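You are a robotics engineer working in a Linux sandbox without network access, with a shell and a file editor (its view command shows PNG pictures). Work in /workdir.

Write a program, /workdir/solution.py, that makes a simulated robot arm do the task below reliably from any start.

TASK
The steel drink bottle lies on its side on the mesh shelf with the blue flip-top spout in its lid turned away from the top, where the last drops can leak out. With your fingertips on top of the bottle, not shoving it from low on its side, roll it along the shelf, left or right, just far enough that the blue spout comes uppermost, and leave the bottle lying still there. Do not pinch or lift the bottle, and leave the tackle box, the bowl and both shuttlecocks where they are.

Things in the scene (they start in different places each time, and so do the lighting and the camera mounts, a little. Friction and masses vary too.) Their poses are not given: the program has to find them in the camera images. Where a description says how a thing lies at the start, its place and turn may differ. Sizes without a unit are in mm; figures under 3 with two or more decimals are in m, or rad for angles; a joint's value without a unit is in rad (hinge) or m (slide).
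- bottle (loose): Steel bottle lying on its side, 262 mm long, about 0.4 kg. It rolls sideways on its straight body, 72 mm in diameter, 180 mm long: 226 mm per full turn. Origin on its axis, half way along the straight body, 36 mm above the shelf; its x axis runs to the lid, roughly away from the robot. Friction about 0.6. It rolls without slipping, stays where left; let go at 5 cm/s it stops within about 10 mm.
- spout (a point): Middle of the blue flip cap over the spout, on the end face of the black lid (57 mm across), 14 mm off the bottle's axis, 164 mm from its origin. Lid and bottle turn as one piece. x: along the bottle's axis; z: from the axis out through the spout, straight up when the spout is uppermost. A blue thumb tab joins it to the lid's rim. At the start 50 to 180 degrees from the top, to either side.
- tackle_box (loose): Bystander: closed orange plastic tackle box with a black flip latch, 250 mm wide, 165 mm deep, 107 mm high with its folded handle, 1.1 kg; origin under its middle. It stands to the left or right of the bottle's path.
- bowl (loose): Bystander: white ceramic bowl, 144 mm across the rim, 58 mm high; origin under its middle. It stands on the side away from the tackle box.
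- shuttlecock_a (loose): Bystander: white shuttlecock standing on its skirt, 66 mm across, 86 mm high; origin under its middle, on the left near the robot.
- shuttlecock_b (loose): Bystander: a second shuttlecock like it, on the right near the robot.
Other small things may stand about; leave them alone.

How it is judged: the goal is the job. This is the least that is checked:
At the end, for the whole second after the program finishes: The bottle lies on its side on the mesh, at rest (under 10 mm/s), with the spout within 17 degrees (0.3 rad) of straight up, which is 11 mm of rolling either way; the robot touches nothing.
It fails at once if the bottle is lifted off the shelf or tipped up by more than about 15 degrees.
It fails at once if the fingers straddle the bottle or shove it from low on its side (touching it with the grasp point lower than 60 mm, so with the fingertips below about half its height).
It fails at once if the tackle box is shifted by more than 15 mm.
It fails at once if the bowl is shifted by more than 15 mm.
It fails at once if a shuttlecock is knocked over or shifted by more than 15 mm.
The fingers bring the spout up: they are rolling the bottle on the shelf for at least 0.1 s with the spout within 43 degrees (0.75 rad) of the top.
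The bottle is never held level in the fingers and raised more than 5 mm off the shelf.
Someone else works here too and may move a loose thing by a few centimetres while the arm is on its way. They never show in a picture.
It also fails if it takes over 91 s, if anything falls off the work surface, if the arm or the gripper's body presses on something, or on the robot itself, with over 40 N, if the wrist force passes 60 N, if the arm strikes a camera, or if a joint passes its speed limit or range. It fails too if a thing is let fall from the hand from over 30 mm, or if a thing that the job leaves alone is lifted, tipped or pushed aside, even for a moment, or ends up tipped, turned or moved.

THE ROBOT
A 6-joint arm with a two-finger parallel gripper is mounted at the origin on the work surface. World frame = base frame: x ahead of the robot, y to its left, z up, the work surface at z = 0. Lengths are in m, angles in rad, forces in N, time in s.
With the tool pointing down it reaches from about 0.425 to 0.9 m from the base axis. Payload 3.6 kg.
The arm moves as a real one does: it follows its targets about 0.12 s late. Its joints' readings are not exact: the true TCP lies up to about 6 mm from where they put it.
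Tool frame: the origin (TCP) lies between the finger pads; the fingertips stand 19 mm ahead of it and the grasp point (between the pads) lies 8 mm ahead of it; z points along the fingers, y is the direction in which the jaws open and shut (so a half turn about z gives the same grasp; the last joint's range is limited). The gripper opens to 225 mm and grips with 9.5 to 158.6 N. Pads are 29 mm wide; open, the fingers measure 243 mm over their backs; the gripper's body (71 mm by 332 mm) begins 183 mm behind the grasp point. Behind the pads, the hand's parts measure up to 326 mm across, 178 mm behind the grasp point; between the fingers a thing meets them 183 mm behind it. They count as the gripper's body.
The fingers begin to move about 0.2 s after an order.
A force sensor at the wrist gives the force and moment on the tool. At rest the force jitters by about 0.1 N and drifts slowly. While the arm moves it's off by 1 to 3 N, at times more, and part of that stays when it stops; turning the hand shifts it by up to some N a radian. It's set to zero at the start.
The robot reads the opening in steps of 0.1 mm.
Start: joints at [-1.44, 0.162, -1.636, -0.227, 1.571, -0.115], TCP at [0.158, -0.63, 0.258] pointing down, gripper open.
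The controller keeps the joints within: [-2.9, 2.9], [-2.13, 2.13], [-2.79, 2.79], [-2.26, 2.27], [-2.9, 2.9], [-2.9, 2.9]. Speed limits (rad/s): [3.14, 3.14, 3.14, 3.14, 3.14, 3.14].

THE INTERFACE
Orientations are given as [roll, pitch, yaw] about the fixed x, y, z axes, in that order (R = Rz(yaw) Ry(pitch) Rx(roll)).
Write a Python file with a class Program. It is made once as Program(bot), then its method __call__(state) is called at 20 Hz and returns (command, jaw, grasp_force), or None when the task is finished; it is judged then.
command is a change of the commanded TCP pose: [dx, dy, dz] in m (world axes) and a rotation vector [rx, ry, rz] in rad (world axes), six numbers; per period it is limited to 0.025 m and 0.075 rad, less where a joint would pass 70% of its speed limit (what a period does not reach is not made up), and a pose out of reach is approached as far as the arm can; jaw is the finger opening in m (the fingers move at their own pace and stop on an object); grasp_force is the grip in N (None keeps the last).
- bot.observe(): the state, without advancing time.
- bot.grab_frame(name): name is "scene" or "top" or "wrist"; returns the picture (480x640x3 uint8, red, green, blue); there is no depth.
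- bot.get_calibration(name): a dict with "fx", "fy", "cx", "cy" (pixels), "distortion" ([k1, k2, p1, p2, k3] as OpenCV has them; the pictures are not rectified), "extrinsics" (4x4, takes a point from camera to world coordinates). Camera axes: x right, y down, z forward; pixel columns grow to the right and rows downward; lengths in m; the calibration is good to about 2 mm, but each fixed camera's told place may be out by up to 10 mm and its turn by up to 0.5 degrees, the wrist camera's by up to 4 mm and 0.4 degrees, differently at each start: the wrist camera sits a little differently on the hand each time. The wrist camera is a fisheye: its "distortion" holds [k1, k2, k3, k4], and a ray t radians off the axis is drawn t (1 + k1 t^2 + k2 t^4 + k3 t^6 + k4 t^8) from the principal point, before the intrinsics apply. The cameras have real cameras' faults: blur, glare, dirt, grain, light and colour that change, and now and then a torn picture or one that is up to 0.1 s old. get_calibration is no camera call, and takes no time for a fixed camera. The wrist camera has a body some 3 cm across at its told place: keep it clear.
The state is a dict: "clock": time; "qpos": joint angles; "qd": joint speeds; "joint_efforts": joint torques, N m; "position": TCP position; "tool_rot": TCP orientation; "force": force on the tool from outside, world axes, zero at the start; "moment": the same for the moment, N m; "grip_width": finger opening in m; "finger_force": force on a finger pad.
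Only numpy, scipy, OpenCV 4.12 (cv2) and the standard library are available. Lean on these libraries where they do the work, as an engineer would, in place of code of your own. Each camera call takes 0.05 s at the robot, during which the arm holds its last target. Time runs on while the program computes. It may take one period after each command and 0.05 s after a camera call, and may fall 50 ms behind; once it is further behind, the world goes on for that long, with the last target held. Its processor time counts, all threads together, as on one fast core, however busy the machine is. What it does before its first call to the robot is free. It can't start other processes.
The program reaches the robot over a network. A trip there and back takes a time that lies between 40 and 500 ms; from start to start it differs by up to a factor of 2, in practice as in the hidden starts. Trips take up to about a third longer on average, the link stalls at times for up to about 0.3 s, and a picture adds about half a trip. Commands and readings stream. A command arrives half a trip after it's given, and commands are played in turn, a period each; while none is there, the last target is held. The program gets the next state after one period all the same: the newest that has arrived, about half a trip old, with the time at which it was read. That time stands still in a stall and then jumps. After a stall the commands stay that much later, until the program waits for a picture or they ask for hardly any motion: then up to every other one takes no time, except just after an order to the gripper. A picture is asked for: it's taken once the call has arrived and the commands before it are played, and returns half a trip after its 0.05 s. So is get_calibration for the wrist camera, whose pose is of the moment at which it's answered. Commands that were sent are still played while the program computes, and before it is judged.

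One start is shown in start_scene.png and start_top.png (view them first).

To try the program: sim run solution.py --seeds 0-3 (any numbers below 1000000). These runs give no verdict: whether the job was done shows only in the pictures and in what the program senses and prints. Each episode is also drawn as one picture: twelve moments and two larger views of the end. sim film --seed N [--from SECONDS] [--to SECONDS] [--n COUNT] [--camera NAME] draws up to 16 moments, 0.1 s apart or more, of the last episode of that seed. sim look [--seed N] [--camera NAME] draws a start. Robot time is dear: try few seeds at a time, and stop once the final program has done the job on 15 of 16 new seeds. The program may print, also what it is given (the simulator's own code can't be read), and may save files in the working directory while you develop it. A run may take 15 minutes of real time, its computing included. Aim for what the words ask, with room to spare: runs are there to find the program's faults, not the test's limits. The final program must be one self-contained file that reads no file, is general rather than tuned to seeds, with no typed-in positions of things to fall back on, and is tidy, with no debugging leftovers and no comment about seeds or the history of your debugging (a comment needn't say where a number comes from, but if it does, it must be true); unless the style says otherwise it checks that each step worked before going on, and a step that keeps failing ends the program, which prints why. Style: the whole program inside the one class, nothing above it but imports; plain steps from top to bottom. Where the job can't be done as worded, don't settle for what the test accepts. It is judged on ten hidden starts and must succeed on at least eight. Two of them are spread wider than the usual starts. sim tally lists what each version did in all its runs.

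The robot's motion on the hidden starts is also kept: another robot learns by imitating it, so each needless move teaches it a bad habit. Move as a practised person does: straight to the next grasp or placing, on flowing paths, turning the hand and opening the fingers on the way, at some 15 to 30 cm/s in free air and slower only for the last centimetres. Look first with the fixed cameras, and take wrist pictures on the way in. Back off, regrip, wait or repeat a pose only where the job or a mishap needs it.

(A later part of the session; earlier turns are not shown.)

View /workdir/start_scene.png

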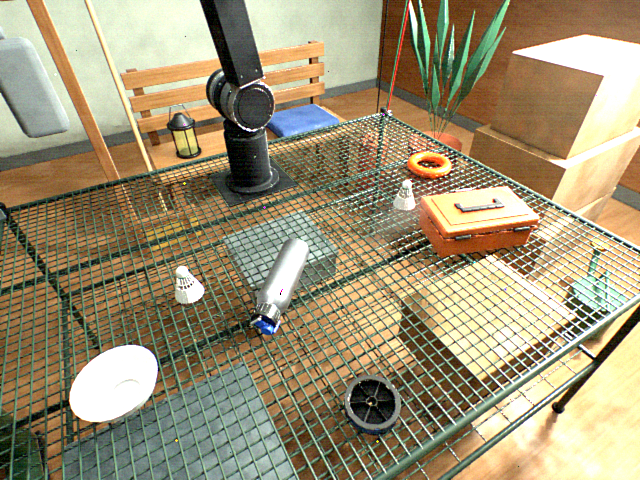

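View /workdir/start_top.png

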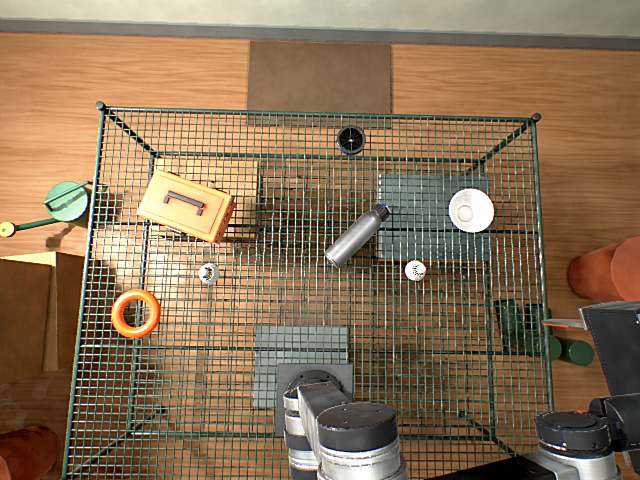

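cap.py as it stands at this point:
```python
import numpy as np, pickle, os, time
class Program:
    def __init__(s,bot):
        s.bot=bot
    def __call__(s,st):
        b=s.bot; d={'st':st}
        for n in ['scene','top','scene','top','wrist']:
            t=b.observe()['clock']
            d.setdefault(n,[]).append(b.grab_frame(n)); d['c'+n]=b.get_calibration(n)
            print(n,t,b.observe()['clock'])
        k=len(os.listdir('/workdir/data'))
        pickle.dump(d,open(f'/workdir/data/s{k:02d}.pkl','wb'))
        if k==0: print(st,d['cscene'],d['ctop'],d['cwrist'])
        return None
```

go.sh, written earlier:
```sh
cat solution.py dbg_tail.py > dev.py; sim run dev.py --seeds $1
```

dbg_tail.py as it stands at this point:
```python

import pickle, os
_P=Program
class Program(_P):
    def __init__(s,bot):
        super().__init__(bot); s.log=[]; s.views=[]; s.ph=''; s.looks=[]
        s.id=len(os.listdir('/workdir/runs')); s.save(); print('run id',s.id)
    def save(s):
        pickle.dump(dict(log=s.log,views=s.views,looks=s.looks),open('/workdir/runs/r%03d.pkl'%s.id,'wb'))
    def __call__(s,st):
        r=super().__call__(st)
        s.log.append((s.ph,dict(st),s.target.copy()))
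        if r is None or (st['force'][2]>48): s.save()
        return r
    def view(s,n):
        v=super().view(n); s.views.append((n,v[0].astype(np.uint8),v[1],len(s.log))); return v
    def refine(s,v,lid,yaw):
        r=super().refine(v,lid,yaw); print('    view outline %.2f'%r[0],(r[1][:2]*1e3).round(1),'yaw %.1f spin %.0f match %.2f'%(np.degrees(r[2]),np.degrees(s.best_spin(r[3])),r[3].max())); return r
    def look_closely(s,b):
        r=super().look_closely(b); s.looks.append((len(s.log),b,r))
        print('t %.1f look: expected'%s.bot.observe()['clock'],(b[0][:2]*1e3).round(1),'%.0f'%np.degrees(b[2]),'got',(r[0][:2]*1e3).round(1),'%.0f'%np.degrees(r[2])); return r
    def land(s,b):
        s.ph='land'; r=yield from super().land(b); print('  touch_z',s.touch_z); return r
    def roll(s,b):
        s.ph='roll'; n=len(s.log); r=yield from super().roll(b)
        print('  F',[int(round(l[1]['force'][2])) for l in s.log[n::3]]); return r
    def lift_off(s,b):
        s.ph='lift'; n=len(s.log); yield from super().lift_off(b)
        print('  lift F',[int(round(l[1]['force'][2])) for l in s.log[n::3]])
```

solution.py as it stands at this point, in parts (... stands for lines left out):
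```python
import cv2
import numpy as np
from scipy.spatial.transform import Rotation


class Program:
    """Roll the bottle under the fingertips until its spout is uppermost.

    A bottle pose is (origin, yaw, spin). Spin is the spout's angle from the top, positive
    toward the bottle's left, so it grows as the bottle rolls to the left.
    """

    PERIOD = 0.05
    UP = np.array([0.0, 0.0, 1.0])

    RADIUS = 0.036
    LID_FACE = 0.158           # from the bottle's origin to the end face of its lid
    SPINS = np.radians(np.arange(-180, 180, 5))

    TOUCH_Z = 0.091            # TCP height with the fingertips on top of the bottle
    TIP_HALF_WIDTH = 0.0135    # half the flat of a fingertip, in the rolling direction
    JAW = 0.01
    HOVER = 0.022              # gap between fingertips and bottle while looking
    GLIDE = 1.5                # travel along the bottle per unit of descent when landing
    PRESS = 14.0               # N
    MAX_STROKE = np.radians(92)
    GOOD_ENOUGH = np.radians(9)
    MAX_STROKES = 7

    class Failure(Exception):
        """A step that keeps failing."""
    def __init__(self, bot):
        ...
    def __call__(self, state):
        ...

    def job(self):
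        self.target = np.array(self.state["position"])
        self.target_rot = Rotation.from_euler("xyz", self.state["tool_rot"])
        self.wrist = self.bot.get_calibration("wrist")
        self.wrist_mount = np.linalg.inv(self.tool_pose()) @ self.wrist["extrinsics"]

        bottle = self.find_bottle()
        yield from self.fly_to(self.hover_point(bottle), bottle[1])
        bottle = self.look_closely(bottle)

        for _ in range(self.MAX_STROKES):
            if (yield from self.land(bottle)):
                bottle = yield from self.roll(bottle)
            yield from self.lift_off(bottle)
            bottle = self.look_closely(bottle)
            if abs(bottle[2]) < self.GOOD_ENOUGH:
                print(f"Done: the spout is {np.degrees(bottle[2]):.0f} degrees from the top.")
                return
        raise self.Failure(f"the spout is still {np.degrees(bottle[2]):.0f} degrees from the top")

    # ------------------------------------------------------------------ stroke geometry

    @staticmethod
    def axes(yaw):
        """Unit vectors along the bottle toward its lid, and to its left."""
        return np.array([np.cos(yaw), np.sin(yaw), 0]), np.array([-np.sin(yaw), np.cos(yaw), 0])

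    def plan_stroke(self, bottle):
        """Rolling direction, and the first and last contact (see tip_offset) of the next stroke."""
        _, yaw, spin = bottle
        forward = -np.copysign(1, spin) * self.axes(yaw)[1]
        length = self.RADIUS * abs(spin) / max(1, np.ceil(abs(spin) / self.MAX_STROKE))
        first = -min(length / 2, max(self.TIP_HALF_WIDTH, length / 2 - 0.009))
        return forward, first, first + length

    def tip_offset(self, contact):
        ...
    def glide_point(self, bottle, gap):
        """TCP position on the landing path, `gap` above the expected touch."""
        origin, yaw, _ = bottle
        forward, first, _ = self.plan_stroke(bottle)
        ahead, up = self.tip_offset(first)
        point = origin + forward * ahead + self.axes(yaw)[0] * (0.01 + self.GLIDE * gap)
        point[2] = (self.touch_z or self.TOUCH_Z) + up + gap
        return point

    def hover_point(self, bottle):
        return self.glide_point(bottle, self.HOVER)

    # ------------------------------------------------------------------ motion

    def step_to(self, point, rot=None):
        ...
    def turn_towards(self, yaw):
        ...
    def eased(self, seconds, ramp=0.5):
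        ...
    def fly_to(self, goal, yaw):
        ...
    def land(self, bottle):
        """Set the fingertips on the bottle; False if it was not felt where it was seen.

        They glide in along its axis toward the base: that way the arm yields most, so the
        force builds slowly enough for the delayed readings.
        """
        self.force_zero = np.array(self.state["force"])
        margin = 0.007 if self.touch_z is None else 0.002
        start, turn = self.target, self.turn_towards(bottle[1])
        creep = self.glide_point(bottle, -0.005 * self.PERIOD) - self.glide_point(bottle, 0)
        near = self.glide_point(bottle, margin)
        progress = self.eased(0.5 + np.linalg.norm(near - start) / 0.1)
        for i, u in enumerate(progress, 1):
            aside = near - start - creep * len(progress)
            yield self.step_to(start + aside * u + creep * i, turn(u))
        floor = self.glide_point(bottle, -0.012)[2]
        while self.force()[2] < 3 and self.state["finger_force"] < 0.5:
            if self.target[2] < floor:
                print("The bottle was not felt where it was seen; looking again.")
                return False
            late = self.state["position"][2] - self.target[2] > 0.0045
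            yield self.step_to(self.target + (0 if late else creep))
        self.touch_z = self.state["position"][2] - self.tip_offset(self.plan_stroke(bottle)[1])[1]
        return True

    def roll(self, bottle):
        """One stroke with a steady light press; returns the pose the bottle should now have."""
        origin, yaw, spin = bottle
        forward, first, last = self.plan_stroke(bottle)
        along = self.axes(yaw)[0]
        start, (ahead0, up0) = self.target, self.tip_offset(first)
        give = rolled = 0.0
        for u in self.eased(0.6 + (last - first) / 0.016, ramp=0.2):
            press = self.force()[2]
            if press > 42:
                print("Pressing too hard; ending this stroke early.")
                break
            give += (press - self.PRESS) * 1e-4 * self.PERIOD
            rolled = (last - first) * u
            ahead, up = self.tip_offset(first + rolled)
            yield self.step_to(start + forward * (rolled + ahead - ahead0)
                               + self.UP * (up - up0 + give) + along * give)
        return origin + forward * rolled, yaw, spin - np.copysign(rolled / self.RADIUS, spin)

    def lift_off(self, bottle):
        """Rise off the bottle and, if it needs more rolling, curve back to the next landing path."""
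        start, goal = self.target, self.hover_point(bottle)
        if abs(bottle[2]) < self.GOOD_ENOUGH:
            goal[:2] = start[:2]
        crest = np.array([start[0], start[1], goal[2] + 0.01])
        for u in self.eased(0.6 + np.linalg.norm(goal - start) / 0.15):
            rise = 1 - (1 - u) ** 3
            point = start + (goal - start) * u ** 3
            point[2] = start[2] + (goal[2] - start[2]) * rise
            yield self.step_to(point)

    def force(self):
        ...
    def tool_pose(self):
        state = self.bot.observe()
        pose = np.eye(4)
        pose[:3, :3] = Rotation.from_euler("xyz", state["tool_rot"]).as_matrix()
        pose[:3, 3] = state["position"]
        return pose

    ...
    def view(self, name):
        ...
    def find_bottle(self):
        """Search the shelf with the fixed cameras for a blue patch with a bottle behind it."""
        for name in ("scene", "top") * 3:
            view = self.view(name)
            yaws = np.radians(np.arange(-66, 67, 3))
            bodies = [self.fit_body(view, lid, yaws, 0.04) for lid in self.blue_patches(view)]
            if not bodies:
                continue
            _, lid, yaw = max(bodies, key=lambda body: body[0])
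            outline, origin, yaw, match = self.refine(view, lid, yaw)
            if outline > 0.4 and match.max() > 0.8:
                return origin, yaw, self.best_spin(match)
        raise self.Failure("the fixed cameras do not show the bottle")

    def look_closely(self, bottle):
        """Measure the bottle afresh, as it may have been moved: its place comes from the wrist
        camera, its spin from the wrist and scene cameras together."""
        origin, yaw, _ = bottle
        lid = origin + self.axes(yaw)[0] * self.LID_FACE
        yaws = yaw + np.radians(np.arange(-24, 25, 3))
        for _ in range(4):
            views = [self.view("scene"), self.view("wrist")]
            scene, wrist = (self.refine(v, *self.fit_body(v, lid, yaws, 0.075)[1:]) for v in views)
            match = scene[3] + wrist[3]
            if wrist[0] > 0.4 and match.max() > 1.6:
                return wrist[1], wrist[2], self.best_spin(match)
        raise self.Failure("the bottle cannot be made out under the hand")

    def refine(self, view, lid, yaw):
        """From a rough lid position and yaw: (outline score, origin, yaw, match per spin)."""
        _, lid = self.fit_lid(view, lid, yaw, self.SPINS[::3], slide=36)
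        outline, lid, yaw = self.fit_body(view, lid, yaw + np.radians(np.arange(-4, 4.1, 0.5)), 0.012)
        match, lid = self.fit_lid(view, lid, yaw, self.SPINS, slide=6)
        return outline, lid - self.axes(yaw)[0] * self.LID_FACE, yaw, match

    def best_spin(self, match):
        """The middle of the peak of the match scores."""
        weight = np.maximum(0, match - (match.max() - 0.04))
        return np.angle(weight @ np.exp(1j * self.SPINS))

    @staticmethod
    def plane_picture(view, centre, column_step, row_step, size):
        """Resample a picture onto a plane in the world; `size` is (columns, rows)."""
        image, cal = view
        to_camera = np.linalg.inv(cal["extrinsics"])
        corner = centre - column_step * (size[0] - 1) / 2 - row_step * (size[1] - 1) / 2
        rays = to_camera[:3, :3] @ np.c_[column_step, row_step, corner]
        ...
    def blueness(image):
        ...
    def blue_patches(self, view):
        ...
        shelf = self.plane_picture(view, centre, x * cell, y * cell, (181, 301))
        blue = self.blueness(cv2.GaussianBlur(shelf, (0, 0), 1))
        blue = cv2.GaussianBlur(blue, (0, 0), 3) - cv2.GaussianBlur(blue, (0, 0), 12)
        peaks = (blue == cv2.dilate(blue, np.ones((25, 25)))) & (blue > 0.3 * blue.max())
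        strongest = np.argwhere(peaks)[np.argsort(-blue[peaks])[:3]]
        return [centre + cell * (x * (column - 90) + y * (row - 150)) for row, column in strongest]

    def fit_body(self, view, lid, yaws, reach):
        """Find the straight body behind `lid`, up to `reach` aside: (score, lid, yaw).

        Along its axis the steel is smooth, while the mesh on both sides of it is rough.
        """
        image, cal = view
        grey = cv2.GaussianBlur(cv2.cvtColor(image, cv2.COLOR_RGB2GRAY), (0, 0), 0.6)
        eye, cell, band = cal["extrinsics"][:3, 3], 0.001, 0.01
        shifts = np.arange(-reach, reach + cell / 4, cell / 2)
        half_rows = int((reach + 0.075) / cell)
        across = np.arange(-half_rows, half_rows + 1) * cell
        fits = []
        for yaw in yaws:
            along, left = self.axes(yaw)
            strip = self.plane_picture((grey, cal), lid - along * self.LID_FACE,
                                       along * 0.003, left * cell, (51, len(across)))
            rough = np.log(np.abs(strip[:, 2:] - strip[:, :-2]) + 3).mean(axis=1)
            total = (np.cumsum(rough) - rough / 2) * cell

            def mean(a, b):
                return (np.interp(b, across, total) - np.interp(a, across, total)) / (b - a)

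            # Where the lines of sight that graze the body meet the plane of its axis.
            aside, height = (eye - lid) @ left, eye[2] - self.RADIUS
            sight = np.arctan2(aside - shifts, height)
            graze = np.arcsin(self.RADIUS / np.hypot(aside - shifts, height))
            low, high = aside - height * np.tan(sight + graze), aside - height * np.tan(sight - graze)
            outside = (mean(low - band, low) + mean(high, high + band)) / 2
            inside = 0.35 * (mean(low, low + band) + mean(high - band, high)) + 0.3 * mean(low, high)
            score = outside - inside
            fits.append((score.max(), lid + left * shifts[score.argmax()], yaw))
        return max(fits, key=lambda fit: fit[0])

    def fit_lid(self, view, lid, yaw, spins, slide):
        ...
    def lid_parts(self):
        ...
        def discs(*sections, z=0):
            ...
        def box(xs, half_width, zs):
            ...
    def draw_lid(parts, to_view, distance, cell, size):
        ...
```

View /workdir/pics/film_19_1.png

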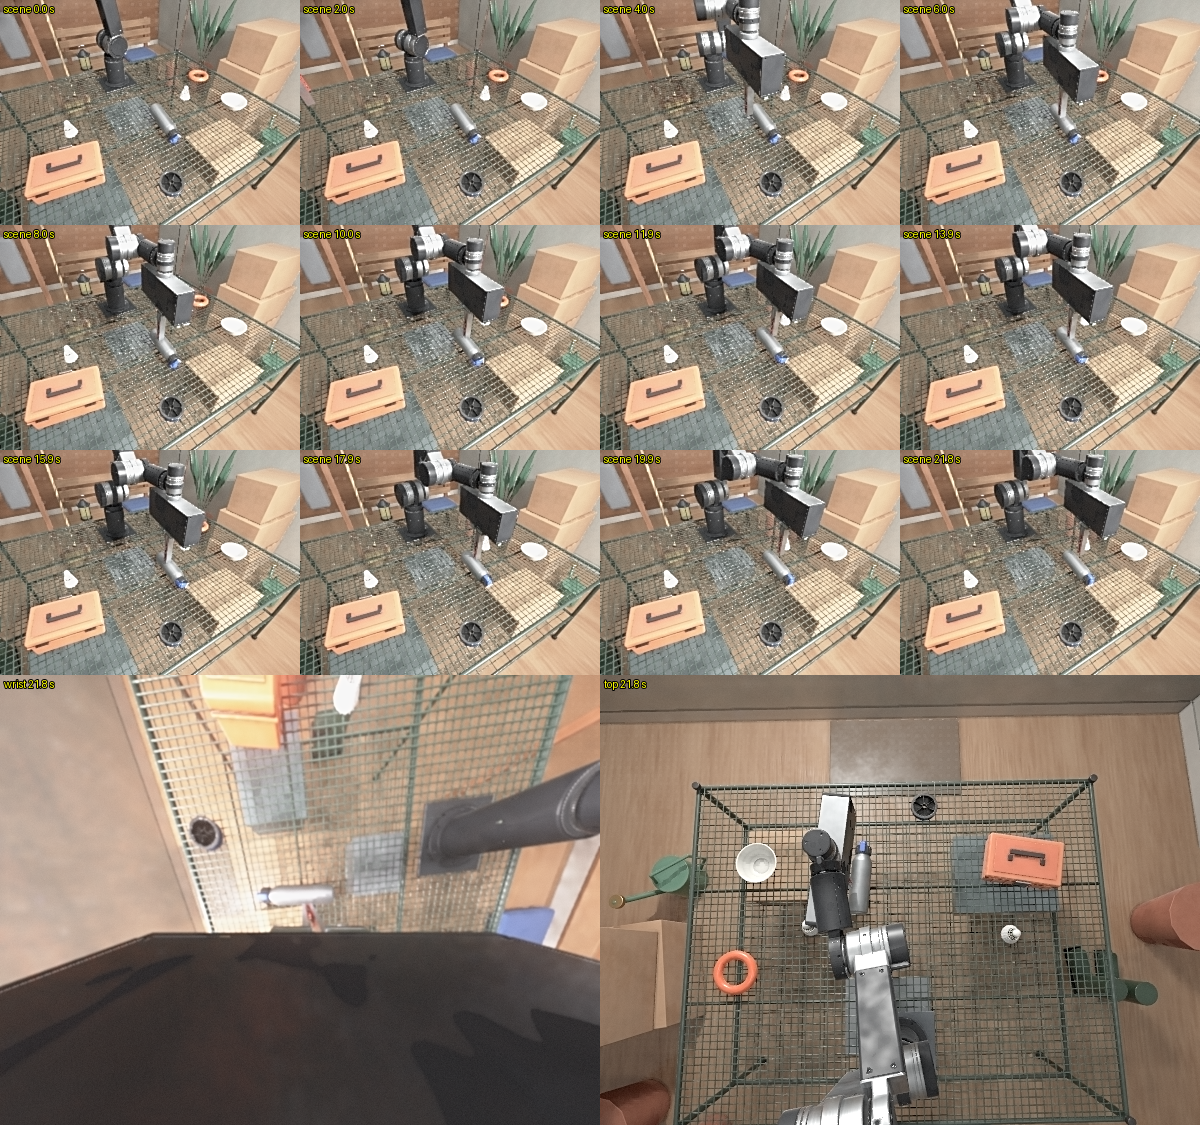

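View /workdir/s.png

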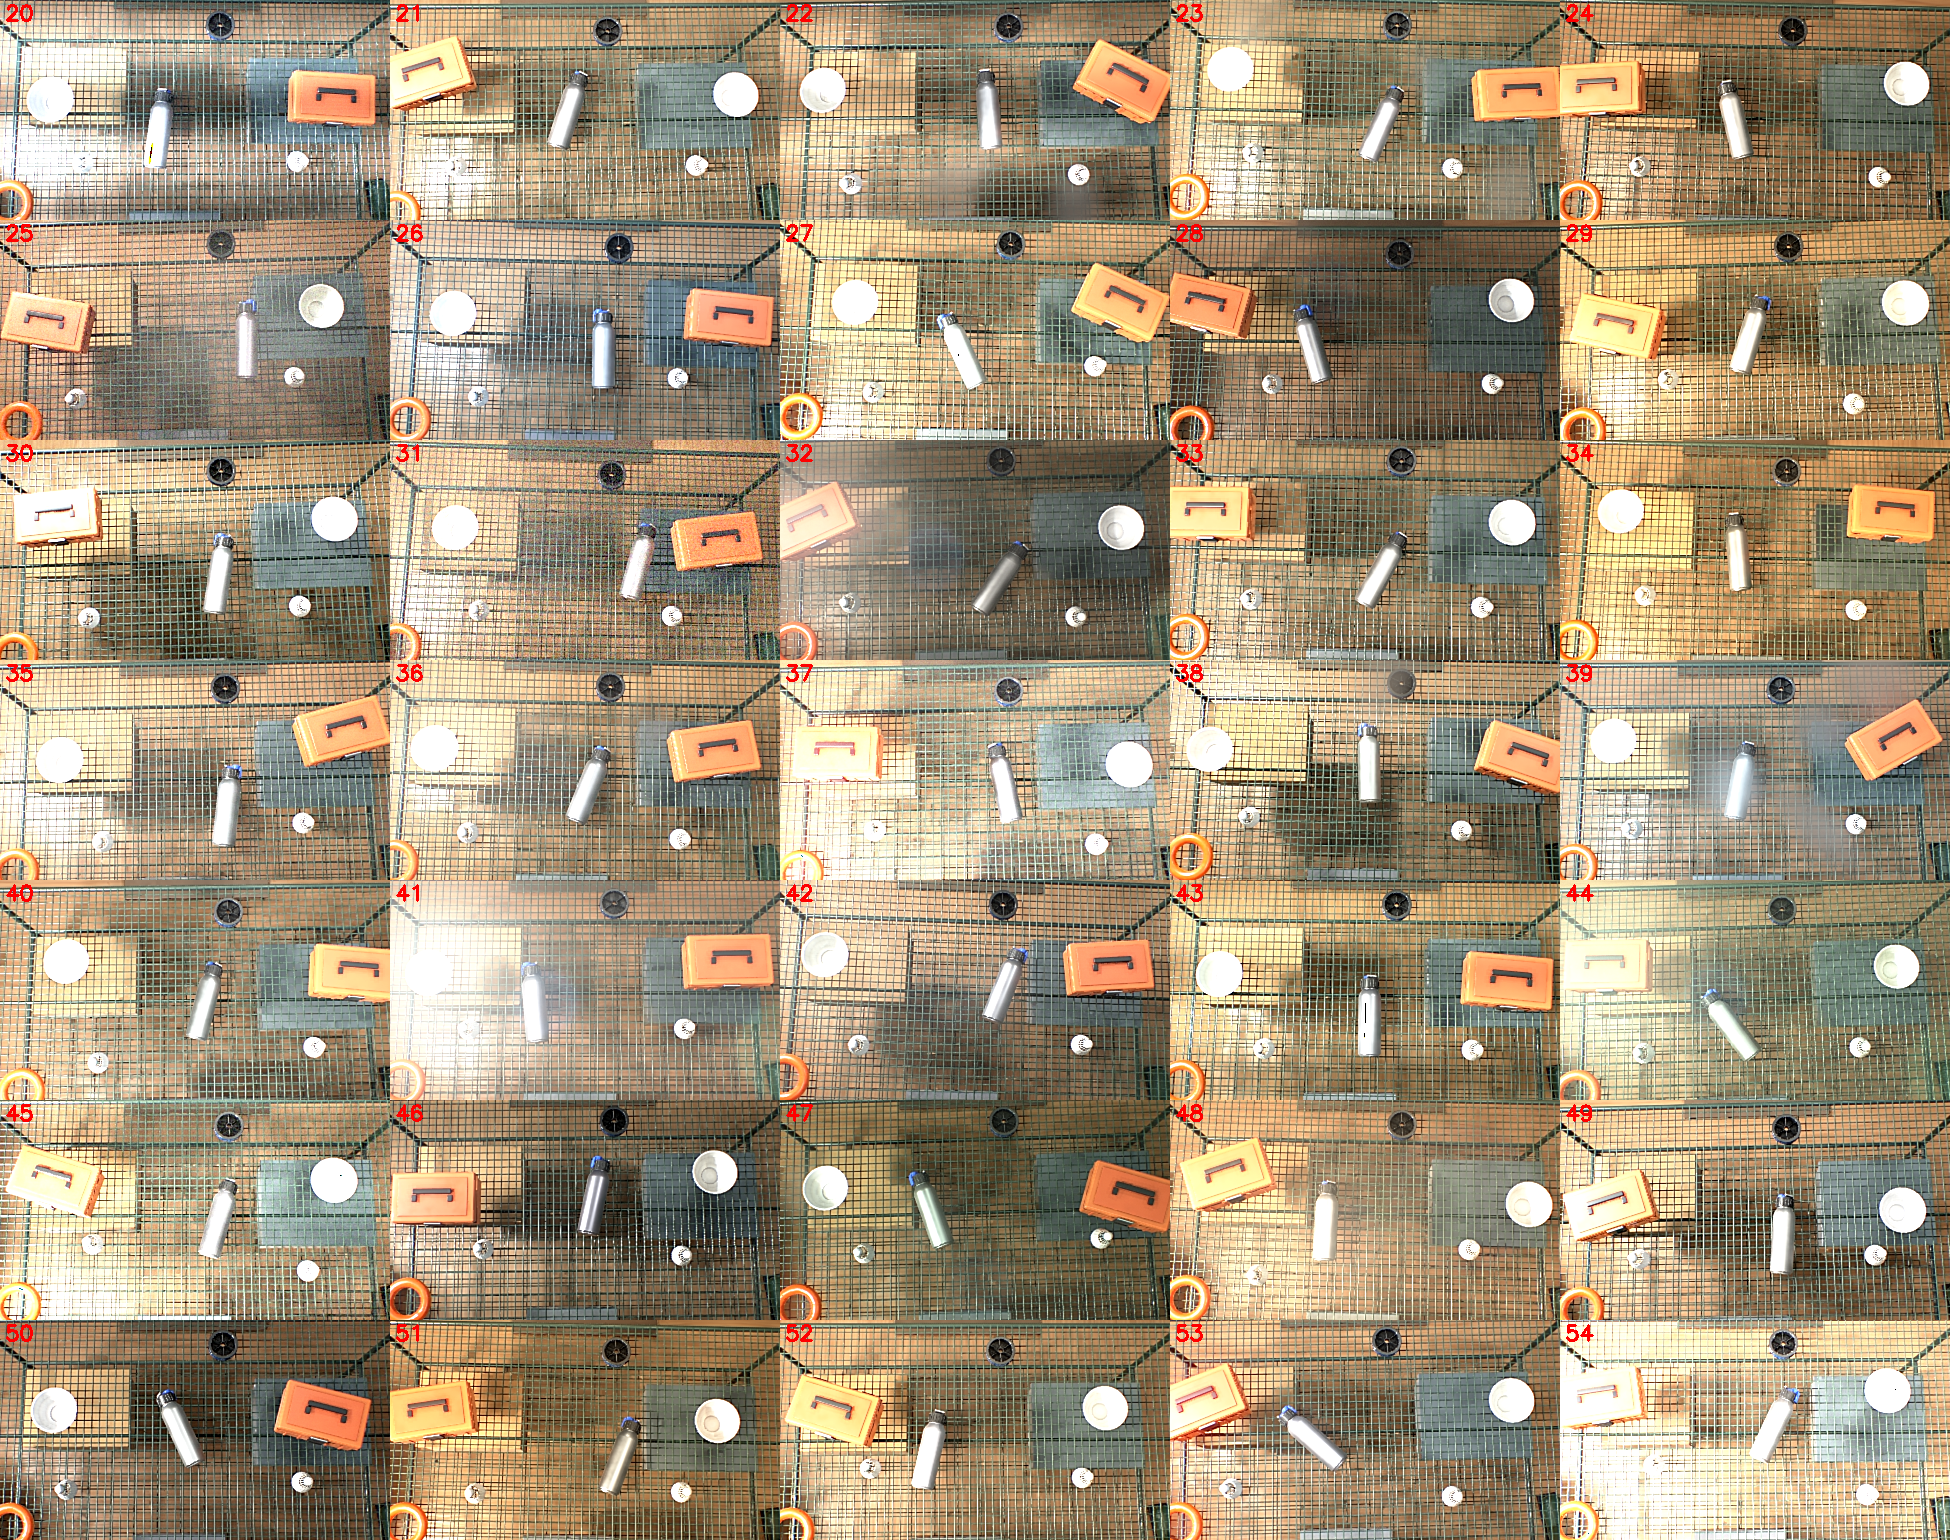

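```bash
cd /workdir; sim run cap.py --seeds 52 | grep seed; sim run cap.py --seeds 41 | grep seed; sim run cap.py --seeds 32 | grep seed;sim run cap.py --seeds 31 | grep seed; cat > ob.py <<'E'
import pickle,glob,cv2,numpy as np
from solution import Program as P
x,y=P.axes(0);out=[]
k=cv2.getStructuringElement(cv2.MORPH_ELLIPSE,(11,11))
for f in sorted(glob.glob('data/s*.pkl')):
    d=pickle.load(open(f,'rb'));m=[]
    for n in('top','scene'):
        r=P.plane_picture((d[n][0][...,0].astype(np.float32),d['c'+n]),np.array([.56,0,.02]),-y*.003,-x*.003,(321,161))
        r=cv2.GaussianBlur(r,(0,0),.7)
        o=cv2.morphologyEx(r,cv2.MORPH_OPEN,k)
        bg=np.median(o);hi=np.percentile(r,99)
        m.append((o-bg)/(hi-bg+1))
        if n=='top':t=r
    a=np.minimum(*m)
    im=np.dstack([t*.5]*3);im[...,0]+=(m[0]>.4)*100;im[...,1]+=(m[1]>.4)*70;im[a>.4]=(0,0,255)
    out.append(cv2.resize(im.clip(0,255),None,fx=1.5,fy=1.5))
cv2.imwrite('s.png',np.vstack([np.hstack(out[i:i+4]) for i in range(0,20,4)]))
E
python3 ob.py
```

View /workdir/s.png

```text
seed 52: ran (2.98 s)
seed 41: ran (2.94 s)
seed 32: ran (3.26 s)
seed 31: ran (3.19 s)
[ WARN:0@0.304] global loadsave.cpp:1063 imwrite_ Unsupported depth image for selected encoder is fallbacked to CV_8U.
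```

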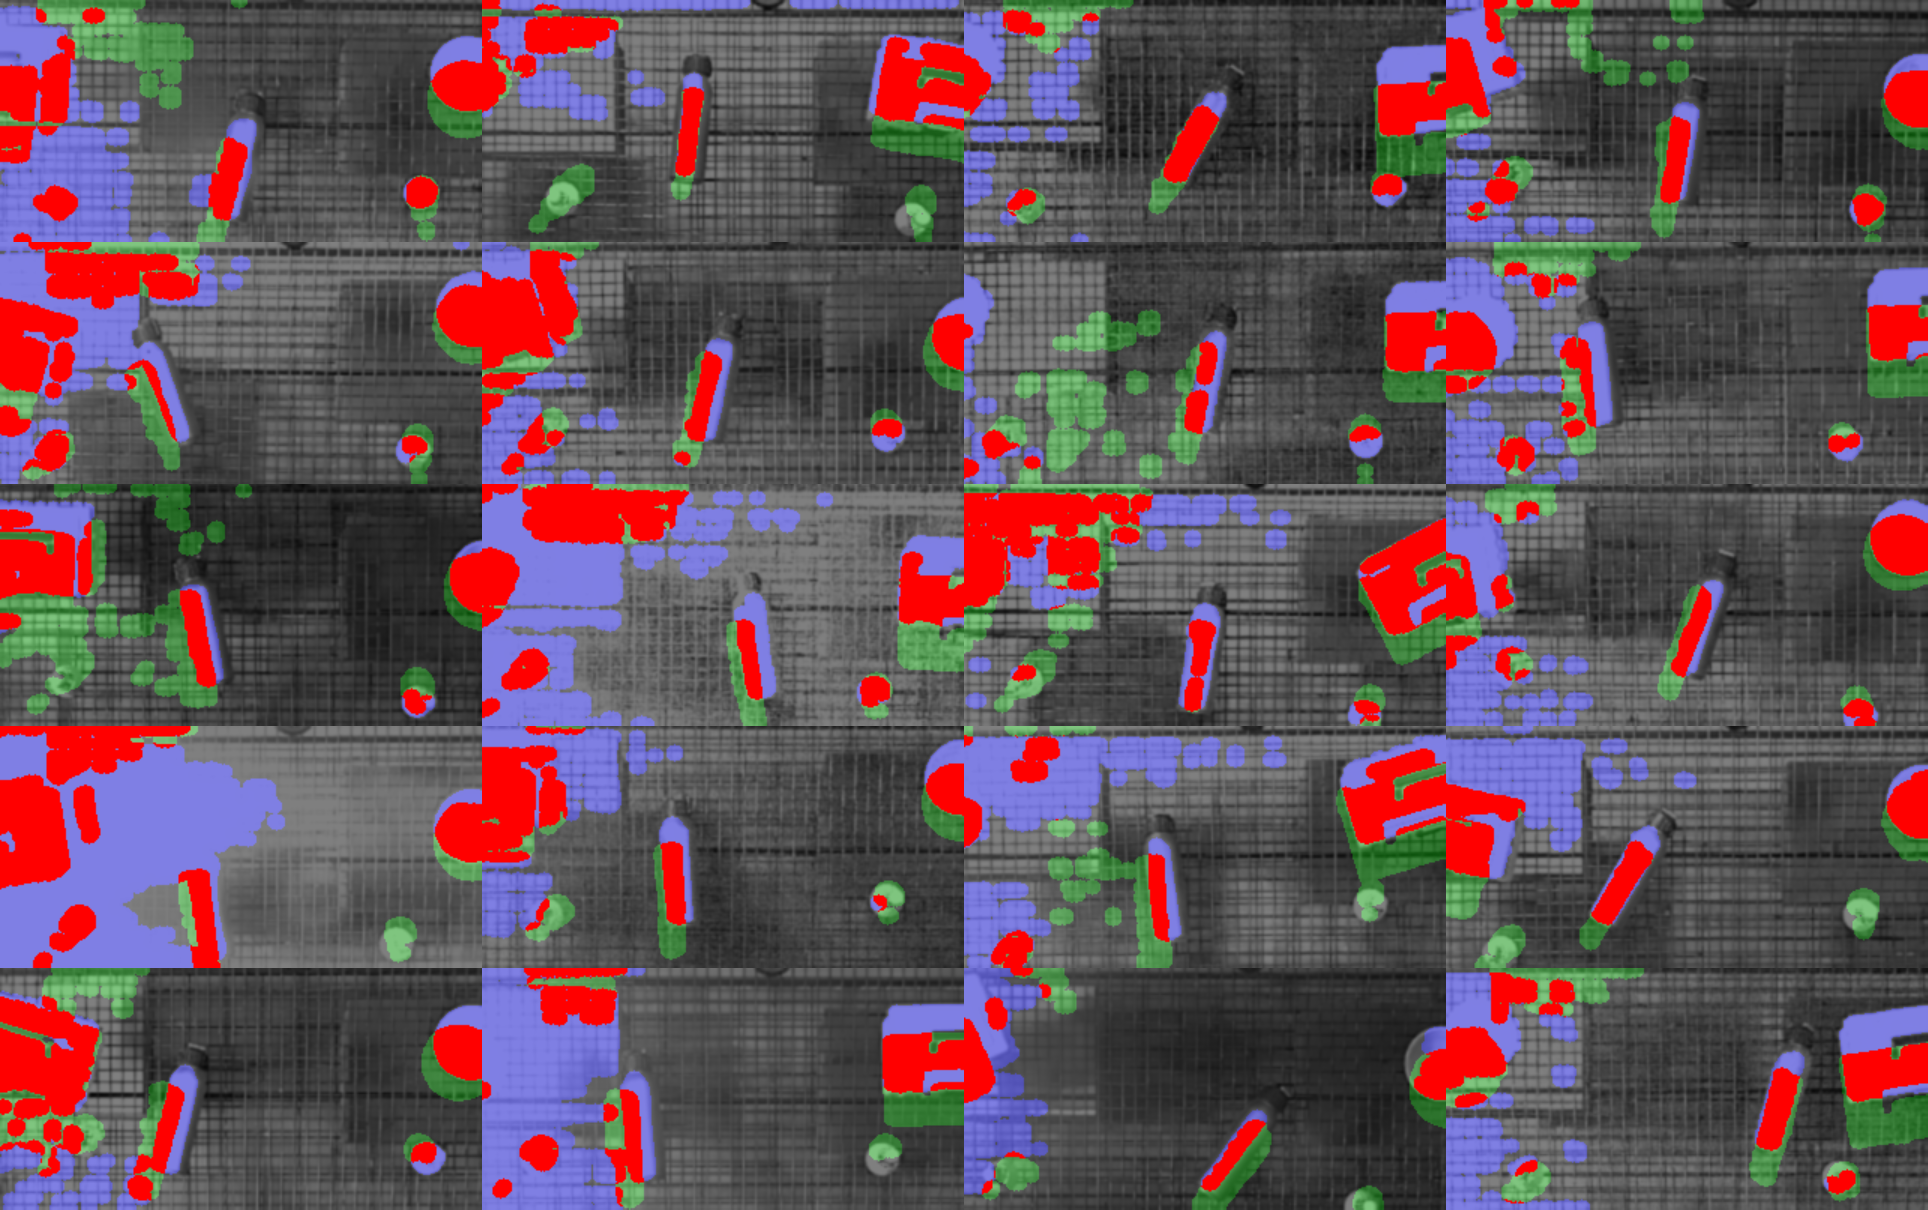

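```bash
cd /workdir; python3 - <<'E'
s=open('solution.py').read()
new='''    def find_bystanders(self, views, bottle):
        """Points (x, y) on the outlines of the shuttlecocks, the bowl and the tackle box.

        Each is where its footprint, at the height of its widest part, best covers a patch that
        is bright and free of dark wires in both fixed cameras.
        """
        centre, cell, size = np.array([0.58, 0, 0]), 0.004, (151, 351)
        along, left = self.axes(bottle[1])
        x, y = (np.moveaxis(np.indices(size[::-1])[::-1], 0, -1) - np.array(size) // 2).T * cell
        x, y = x.T + centre[0], y.T
        off_bottle = np.abs((x - bottle[0][0]) * left[0] + (y - bottle[0][1]) * left[1]) > 0.085

        def locate(outlines, height, channel, wire_gap, allowed):
            plain = 0
            for image, cal in views:
                plane = self.plane_picture((image[..., channel], cal), centre + self.UP * height,
                                           *np.multiply(self.axes(0), cell), size)
                plane = cv2.morphologyEx(cv2.GaussianBlur(plane, (0, 0), 0.6), cv2.MORPH_OPEN,
                                         np.ones((wire_gap, wire_gap)))
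                plain = plain + plane
            fits = []
            for outline in outlines:
                half = int(np.abs(outline).max() / cell) + 7
                inside = np.zeros((2 * half + 1, 2 * half + 1), np.float32)
                cv2.fillConvexPoly(inside, np.round(outline / cell + half).astype(np.int32), 1)
                rim = cv2.dilate(inside, np.ones((13, 13))) - inside
                score = cv2.filter2D(plain, -1, inside / inside.sum() - rim / rim.sum())
                _, best, _, (column, row) = cv2.minMaxLoc(score, (allowed & off_bottle).astype(np.uint8))
                fits.append((best, outline + [x[row, column], y[row, column]]))
            return max(fits, key=lambda fit: fit[0])[1]

        turn = np.linspace(0, 2 * np.pi, 48, endpoint=False)
        circle = np.c_[np.cos(turn), np.sin(turn)]
        box = circle / np.abs(circle).max(axis=1, keepdims=True) * [0.0825, 0.125]
        boxes = [box @ np.array(self.axes(yaw))[:, :2] for yaw in np.radians(np.arange(-45, 46, 7.5))]
        red, blue = 0, 2
        bowl = locate([circle * 0.072], 0.058, blue, 7, np.abs(y) > 0.15)
        tackle_box = locate(boxes, 0.085, red, 7, y * np.sign(bowl[0, 1]) < -0.2)
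        free = (x < 0.58) & (np.hypot(x - bowl[:, 0].mean(), y - bowl[:, 1].mean()) > 0.1)
        shuttlecocks = [locate([circle * 0.033], 0.02, blue, 3, free & (y * side > 0.1)) for side in (1, -1)]
        return np.vstack([bowl, tackle_box, *shuttlecocks])

    def fit_body('''
s=s.replace("    def fit_body(",new,1)
open('solution.py','w').write(s)
E
cat > ob.py <<'E'
import pickle,glob,cv2,numpy as np,time
from solution import Program as P
out=[]
for f in sorted(glob.glob('data/s*.pkl')):
    d=pickle.load(open(f,'rb'));p=P(None)
    V={n:(d[n][0].astype(np.float32),d['c'+n]) for n in('scene','top')}
    p.view=V.get;b=p.find_bottle();t=time.time()
    o=p.find_bystanders(list(V.values()),b);print('%.2f'%(time.time()-t),end=' ')
    x,y=P.axes(0)
    im=P.plane_picture(V['top'],np.array([.56,0,.05]),-y*.003,-x*.003,(481,201)).astype(np.uint8).copy()
    for q in o: cv2.circle(im,(int(240-q[1]/.003),int(100-(q[0]-.56)/.003)),1,(255,0,255),-1)
    out.append(im[...,::-1])
cv2.imwrite('s.png',np.vstack([np.hstack(out[i:i+4]) for i in range(0,20,4)]))
E
python3 ob.py
```

View /workdir/s.png

```text
0.04 0.04 0.04 0.04 0.04 0.04 0.04 0.04 0.04 0.04 0.04 0.04 0.04 0.04 0.04 0.04 0.04 0.04 0.04 0.04
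```

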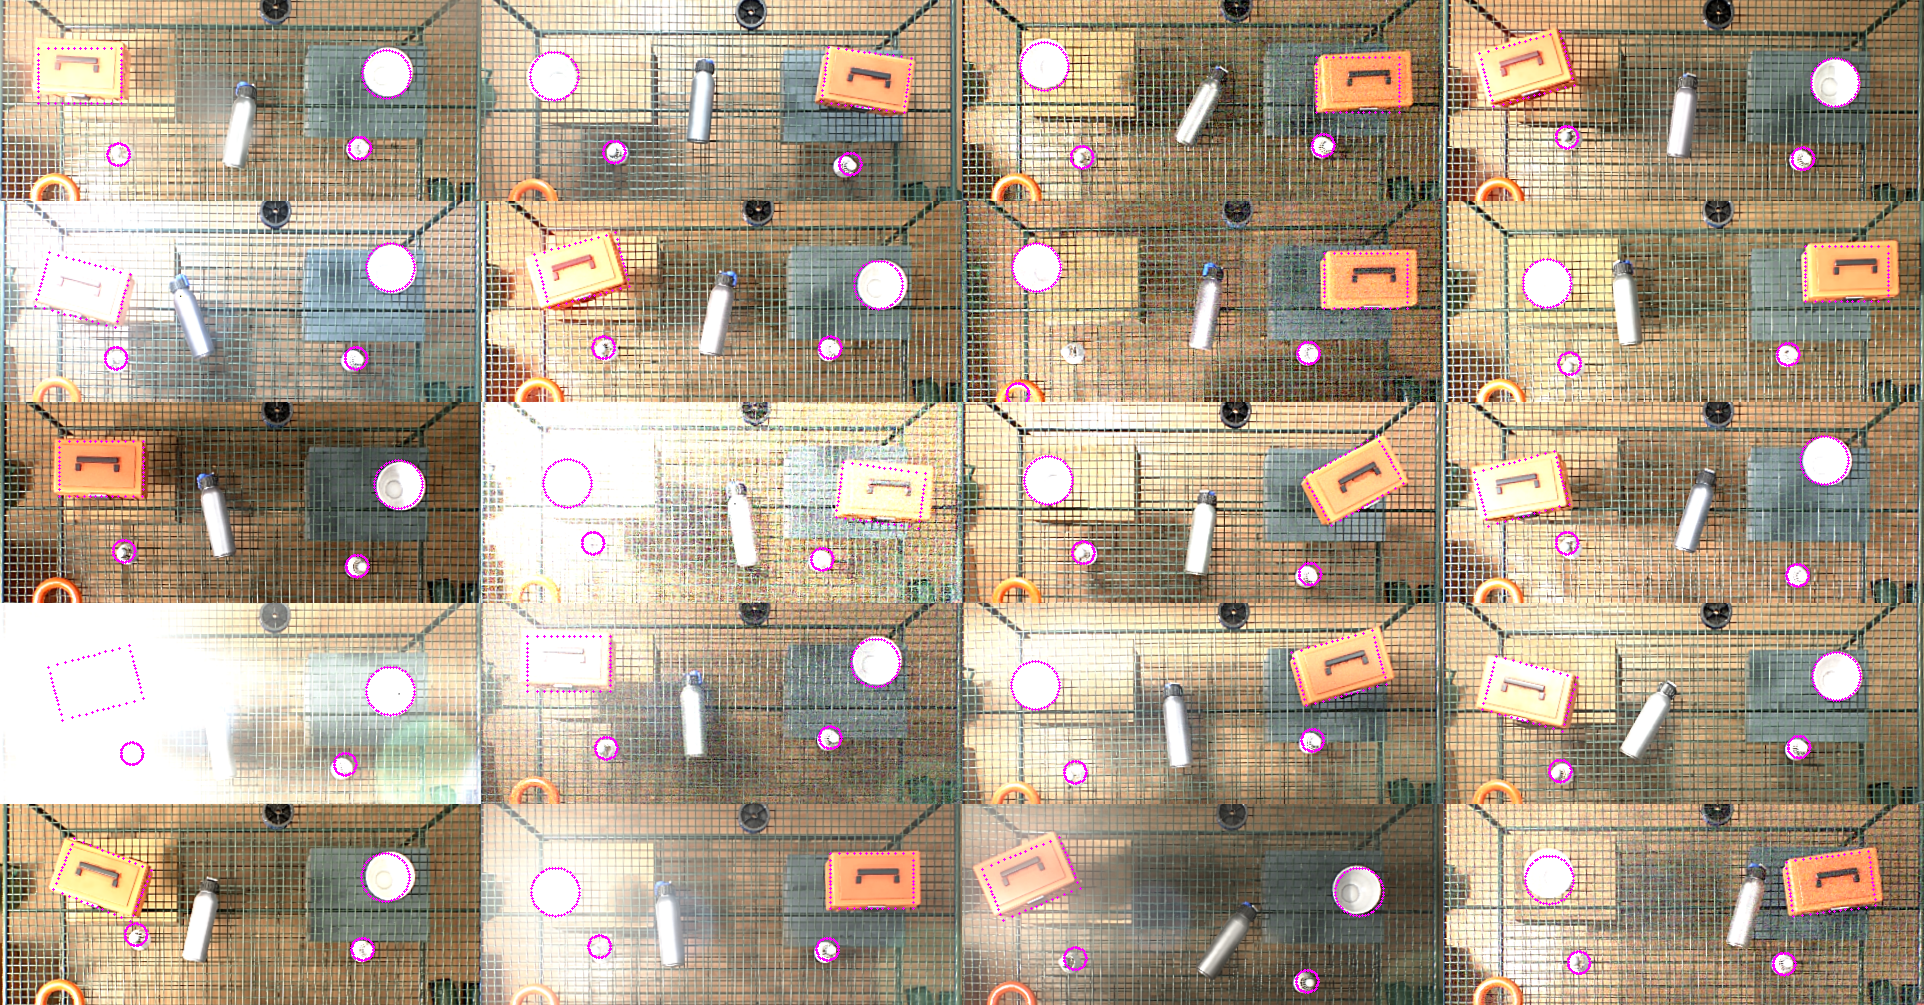

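```bash
cd /workdir; python3 - <<'E'
s=open('solution.py').read()
def rep(a,b):
    global s
    assert s.count(a)==1,a
    s=s.replace(a,b)
def between(a,b,new):
    global s
    i=s.index(a);j=s.index(b,i);s=s[:i]+new+s[j:]
rep('''        bottle = self.find_bottle()
        yield from self.fly_to(self.hover_point(bottle), bottle[1])
        bottle = self.look_closely(bottle)
''','''        bottle, views = self.find_bottle()
        bystanders = self.find_bystanders(views, bottle)
        bottle = self.choose_way(bottle, bystanders)
        yield from self.fly_to(self.hover_point(bottle), bottle[1])
        bottle = self.choose_way(self.look_closely(bottle), bystanders)
''')
rep('''    toward the bottle's left, so it grows as the bottle rolls to the left.
''','''    toward the bottle's left, so it grows as the bottle rolls to the left. It is rolled to zero,
    and exceeds half a turn where the short way round is blocked.
''')
rep('''    GLIDE = 1.5                # travel along the bottle per unit of descent when landing
''','''    GLIDE = 1.5                # travel toward the base per unit of descent when landing
    NEAREST = 0.46             # the fingertips keep this far from the base axis if they can
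''')
rep('''    def plan_stroke(self''','''    def choose_way(self, bottle, bystanders):
        """Roll the short way round, unless a bystander leaves too little room for it."""
        origin, yaw, spin = bottle
        along, left = (np.array(self.axes(yaw))[:, :2] @ (bystanders - origin[:2]).T)
        beside = left[(along > -0.105) & (along < 0.187)]

        def spare(way):
            ahead = -np.copysign(1, way) * beside
            return ahead[ahead > 0].min(initial=1) - self.RADIUS * (1 + abs(way))

        other = spin - np.copysign(2 * np.pi, spin)
        ways = (other, spin) if abs(other) < abs(spin) - 0.3 else (spin, other)
        way = ways[0] if spare(ways[0]) > 0.015 else max(ways, key=spare)
        if spare(way) < 0:
            raise self.Failure("there is no room to roll the bottle either way")
        return origin, yaw, way

    def plan_stroke(self''')
between('''        origin, yaw, _ = bottle
        forward, first, _ =''','''    def hover_point''','''        origin, yaw, _ = bottle
        along = self.axes(yaw)[0]
        forward, first, last = self.plan_stroke(bottle)
        ahead, up = self.tip_offset(first)
        point = origin + forward * ahead
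        reach = min(np.hypot(*p[:2]) for p in (point, point + forward * 2 * (last - first)))
        outward = max(0.55, along[:2] @ origin[:2] / np.hypot(*origin[:2]))
        point += along * (np.clip(self.NEAREST - reach, 0.01, 0.05) + self.GLIDE * gap / outward)
        point[2] = (self.touch_z or self.TOUCH_Z) + up + gap
        return point

''')
rep("-0.005 * self.PERIOD","-0.007 * self.PERIOD")
rep("> 0.0045","> 0.0055")
rep("margin = 0.007 if self.touch_z is None else 0.002","margin = 0.006 if self.touch_z is None else 0.002")
rep("glide_point(bottle, -0.012)","glide_point(bottle, -0.013)")
rep('''        self.force_zero = np.array(self.state["force"])
''','''        state = self.bot.observe()
        self.target, self.force_zero = np.array(state["position"]), np.array(state["force"])
''')
rep("press > 42","press > 36")
rep('''        crest = np.array([start[0], start[1], goal[2] + 0.01])
''','')
between('''        for name in ("scene", "top") * 3:''','''    def look_closely''','''        yaws = np.radians(np.arange(-66, 67, 3))
        for _ in range(3):
            views = [self.view("scene"), self.view("top")]
            for view in views:
                bodies = [self.fit_body(view, lid, yaws, 0.04) for lid in self.blue_patches(view)]
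                if not bodies:
                    continue
                _, lid, yaw = max(bodies, key=lambda body: body[0])
                outline, origin, yaw, match = self.refine(view, lid, yaw)
                if outline > 0.4 and match.max() > 0.8:
                    return (origin, yaw, self.best_spin(match, 0)), views
        raise self.Failure("the fixed cameras do not show the bottle")

''')
rep('''        origin, yaw, _ = bottle
        lid = origin''','''        origin, yaw, spin = bottle
        lid = origin''')
rep("return wrist[1], wrist[2], self.best_spin(match)","return wrist[1], wrist[2], self.best_spin(match, spin)")
between("    def best_spin","    @staticmethod\n    def plane_picture",'''    def best_spin(self, match, near):
        """The middle of the peak of the match scores, within half a turn of `near`."""
        weight = np.maximum(0, match - (match.max() - 0.04))
        return near + np.angle(weight @ np.exp(1j * (self.SPINS - near)))

''')
between("        along, left = self.axes(bottle[1])\n        x, y = (np","        off_bottle",'''        rows, columns = np.indices(size[::-1])
        x, y = centre[0] + (columns - size[0] // 2) * cell, (rows - size[1] // 2) * cell
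        left = self.axes(bottle[1])[1]
''')
rep("free = (x < 0.58) & ","free = (x < 0.58) & (np.abs(y) < 0.5) & ")
open('solution.py','w').write(s)
E
sed -i 's/best_spin(r\[3\])/best_spin(r[3],0)/' dbg_tail.py; for s in 0 52 53 9; do sh go.sh $s; done
```

```text
seed 0: ran (19.41 s, 0.84 s of it while the program computed)
  peaks (forces smoothed over 0.04 s; joint_speed as a share of its limit): {'wrist_N': 17.41, 'joint_speed': 0.21}
  printed:
    run id 1
        view outline 1.37 [426.2  10.3] yaw -10.5 spin 93 match 1.11
        view outline 0.82 [424.5  11.2] yaw -10.0 spin 94 match 1.11
        view outline 1.23 [437.1  10.7] yaw -11.0 spin 111 match 1.01
    t 5.4 look: expected [426.2  10.3] 93 got [437.1  10.7] 99
      touch_z 0.09139454074343031
      F [2, 7, 9, 10, 11, 12, 11, 12, 12, 13, 11, 12, 13, 13, 13, 14, 13]
      lift F [14, 14, 13, 1, -2, 2, 2]
        view outline 0.90 [419.8 -18.5] yaw -10.5 spin 53 match 1.12
        view outline 1.14 [431.6 -17.9] yaw -11.0 spin 83 match 1.07
    t 11.8 look: expected [431.2 -19.8] 49 got [431.6 -17.9] 59
      touch_z 0.09132032411144156
      F [1, 6, 9, 10, 10, 12, 12, 12, 11, 12, 12, 13, 12, 12, 13, 12, 13, 15, 14, 12]
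      lift F [6, 7, 6, 3, 0, 2]
        view outline 1.19 [412.6 -55. ] yaw -10.5 spin -4 match 1.16
        view outline 0.68 [426.5 -52. ] yaw -10.0 spin -6 match 1.09
    t 18.0 look: expected [424.5 -54.4] 0 got [426.5 -52. ] -5
    Done: the spout is -5 degrees from the top.
seed 0 drawn, picture: /workdir/pics/film_24_0.png
1 run
seed 52: ran (9.59 s, 1.05 s of it while the program computed)
  peaks (forces smoothed over 0.04 s; joint_speed as a share of its limit): {'wrist_N': 1.74, 'joint_speed': 0.22}
  printed:
    run id 2
        view outline 1.49 [472.8 139.7] yaw -12.5 spin 169 match 1.16
        view outline 1.36 [472.7 139.4] yaw -14.0 spin 166 match 1.15
        view outline 0.65 [469.8 140.4] yaw -12.5 spin 126 match 0.27
        view outline 1.39 [472.7 139.4] yaw -14.0 spin 166 match 1.15
        view outline 0.98 [471.3 139.9] yaw -13.0 spin 150 match 0.26
        view outline 1.35 [472.6 138.9] yaw -14.0 spin 167 match 1.14
        view outline 0.95 [471.3 139.9] yaw -13.0 spin 150 match 0.26
        view outline 1.34 [472.6 138.9] yaw -14.0 spin 166 match 1.15
        view outline 0.95 [469.9 140.9] yaw -12.5 spin 142 match 0.27
    Giving up: the bottle cannot be made out under the hand
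seed 52 drawn, picture: /workdir/pics/film_25_52.png
1 run
seed 53: ran (15.17 s, 0.62 s of it while the program computed)
  peaks (forces smoothed over 0.04 s; joint_speed as a share of its limit): {'wrist_N': 23.36, 'joint_speed': 0.17}
  printed:
    run id 3
        view outline 1.33 [492.2 123.3] yaw 46.0 spin -80 match 1.08
        view outline 1.16 [493.4 122.1] yaw 45.0 spin -75 match 1.09
        view outline 0.90 [494.  115.3] yaw 47.5 spin -86 match 1.16
    t 6.2 look: expected [492.2 123.3] -80 got [494.  115.3] -78
      touch_z 0.09141119562540119
      F [1, 6, 10, 11, 12, 11, 12, 14, 16, 16, 16, 17, 17, 17, 17, 18, 18, 20, 19, 22, 8, 11, 12, 14, 15]
      lift F [16, 16, 16, 2, -1, 1]
        view outline 1.10 [458.9 157.6] yaw 45.5 spin 2 match 1.02
        view outline 1.30 [458.1 148.2] yaw 47.0 spin -6 match 1.16
    t 13.8 look: expected [457.6 148.6] -0 got [458.1 148.2] -4
    Done: the spout is -4 degrees from the top.
seed 53 drawn, picture: /workdir/pics/film_26_53.png
1 run
seed 9: ran (10.47 s, 1.07 s of it while the program computed)
  peaks (forces smoothed over 0.04 s; joint_speed as a share of its limit): {'wrist_N': 1.85, 'joint_speed': 0.17}; upsets: ['bottle was moved 22 mm at 3.9 s']
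  printed:
    run id 4
        view outline 1.36 [440.4 -70.6] yaw 7.5 spin 112 match 1.13
        view outline 1.26 [419.2 -82.1] yaw 10.0 spin 120 match 1.22
        view outline 0.25 [422.2 -84.3] yaw 9.0 spin 127 match 1.07
        view outline 1.24 [419.2 -82.1] yaw 10.0 spin 120 match 1.22
        view outline 0.26 [423.4 -83. ] yaw 13.0 spin 123 match 1.03
        view outline 1.23 [419.2 -82.1] yaw 10.0 spin 120 match 1.22
        view outline 0.26 [423.5 -83.1] yaw 12.5 spin 126 match 1.08
        view outline 1.24 [419.2 -82.1] yaw 10.0 spin 120 match 1.22
        view outline 0.25 [423.5 -83.5] yaw 13.0 spin 125 match 1.06
    Giving up: the bottle cannot be made out under the hand
seed 9 drawn, picture: /workdir/pics/film_27_9.png
1 run
```

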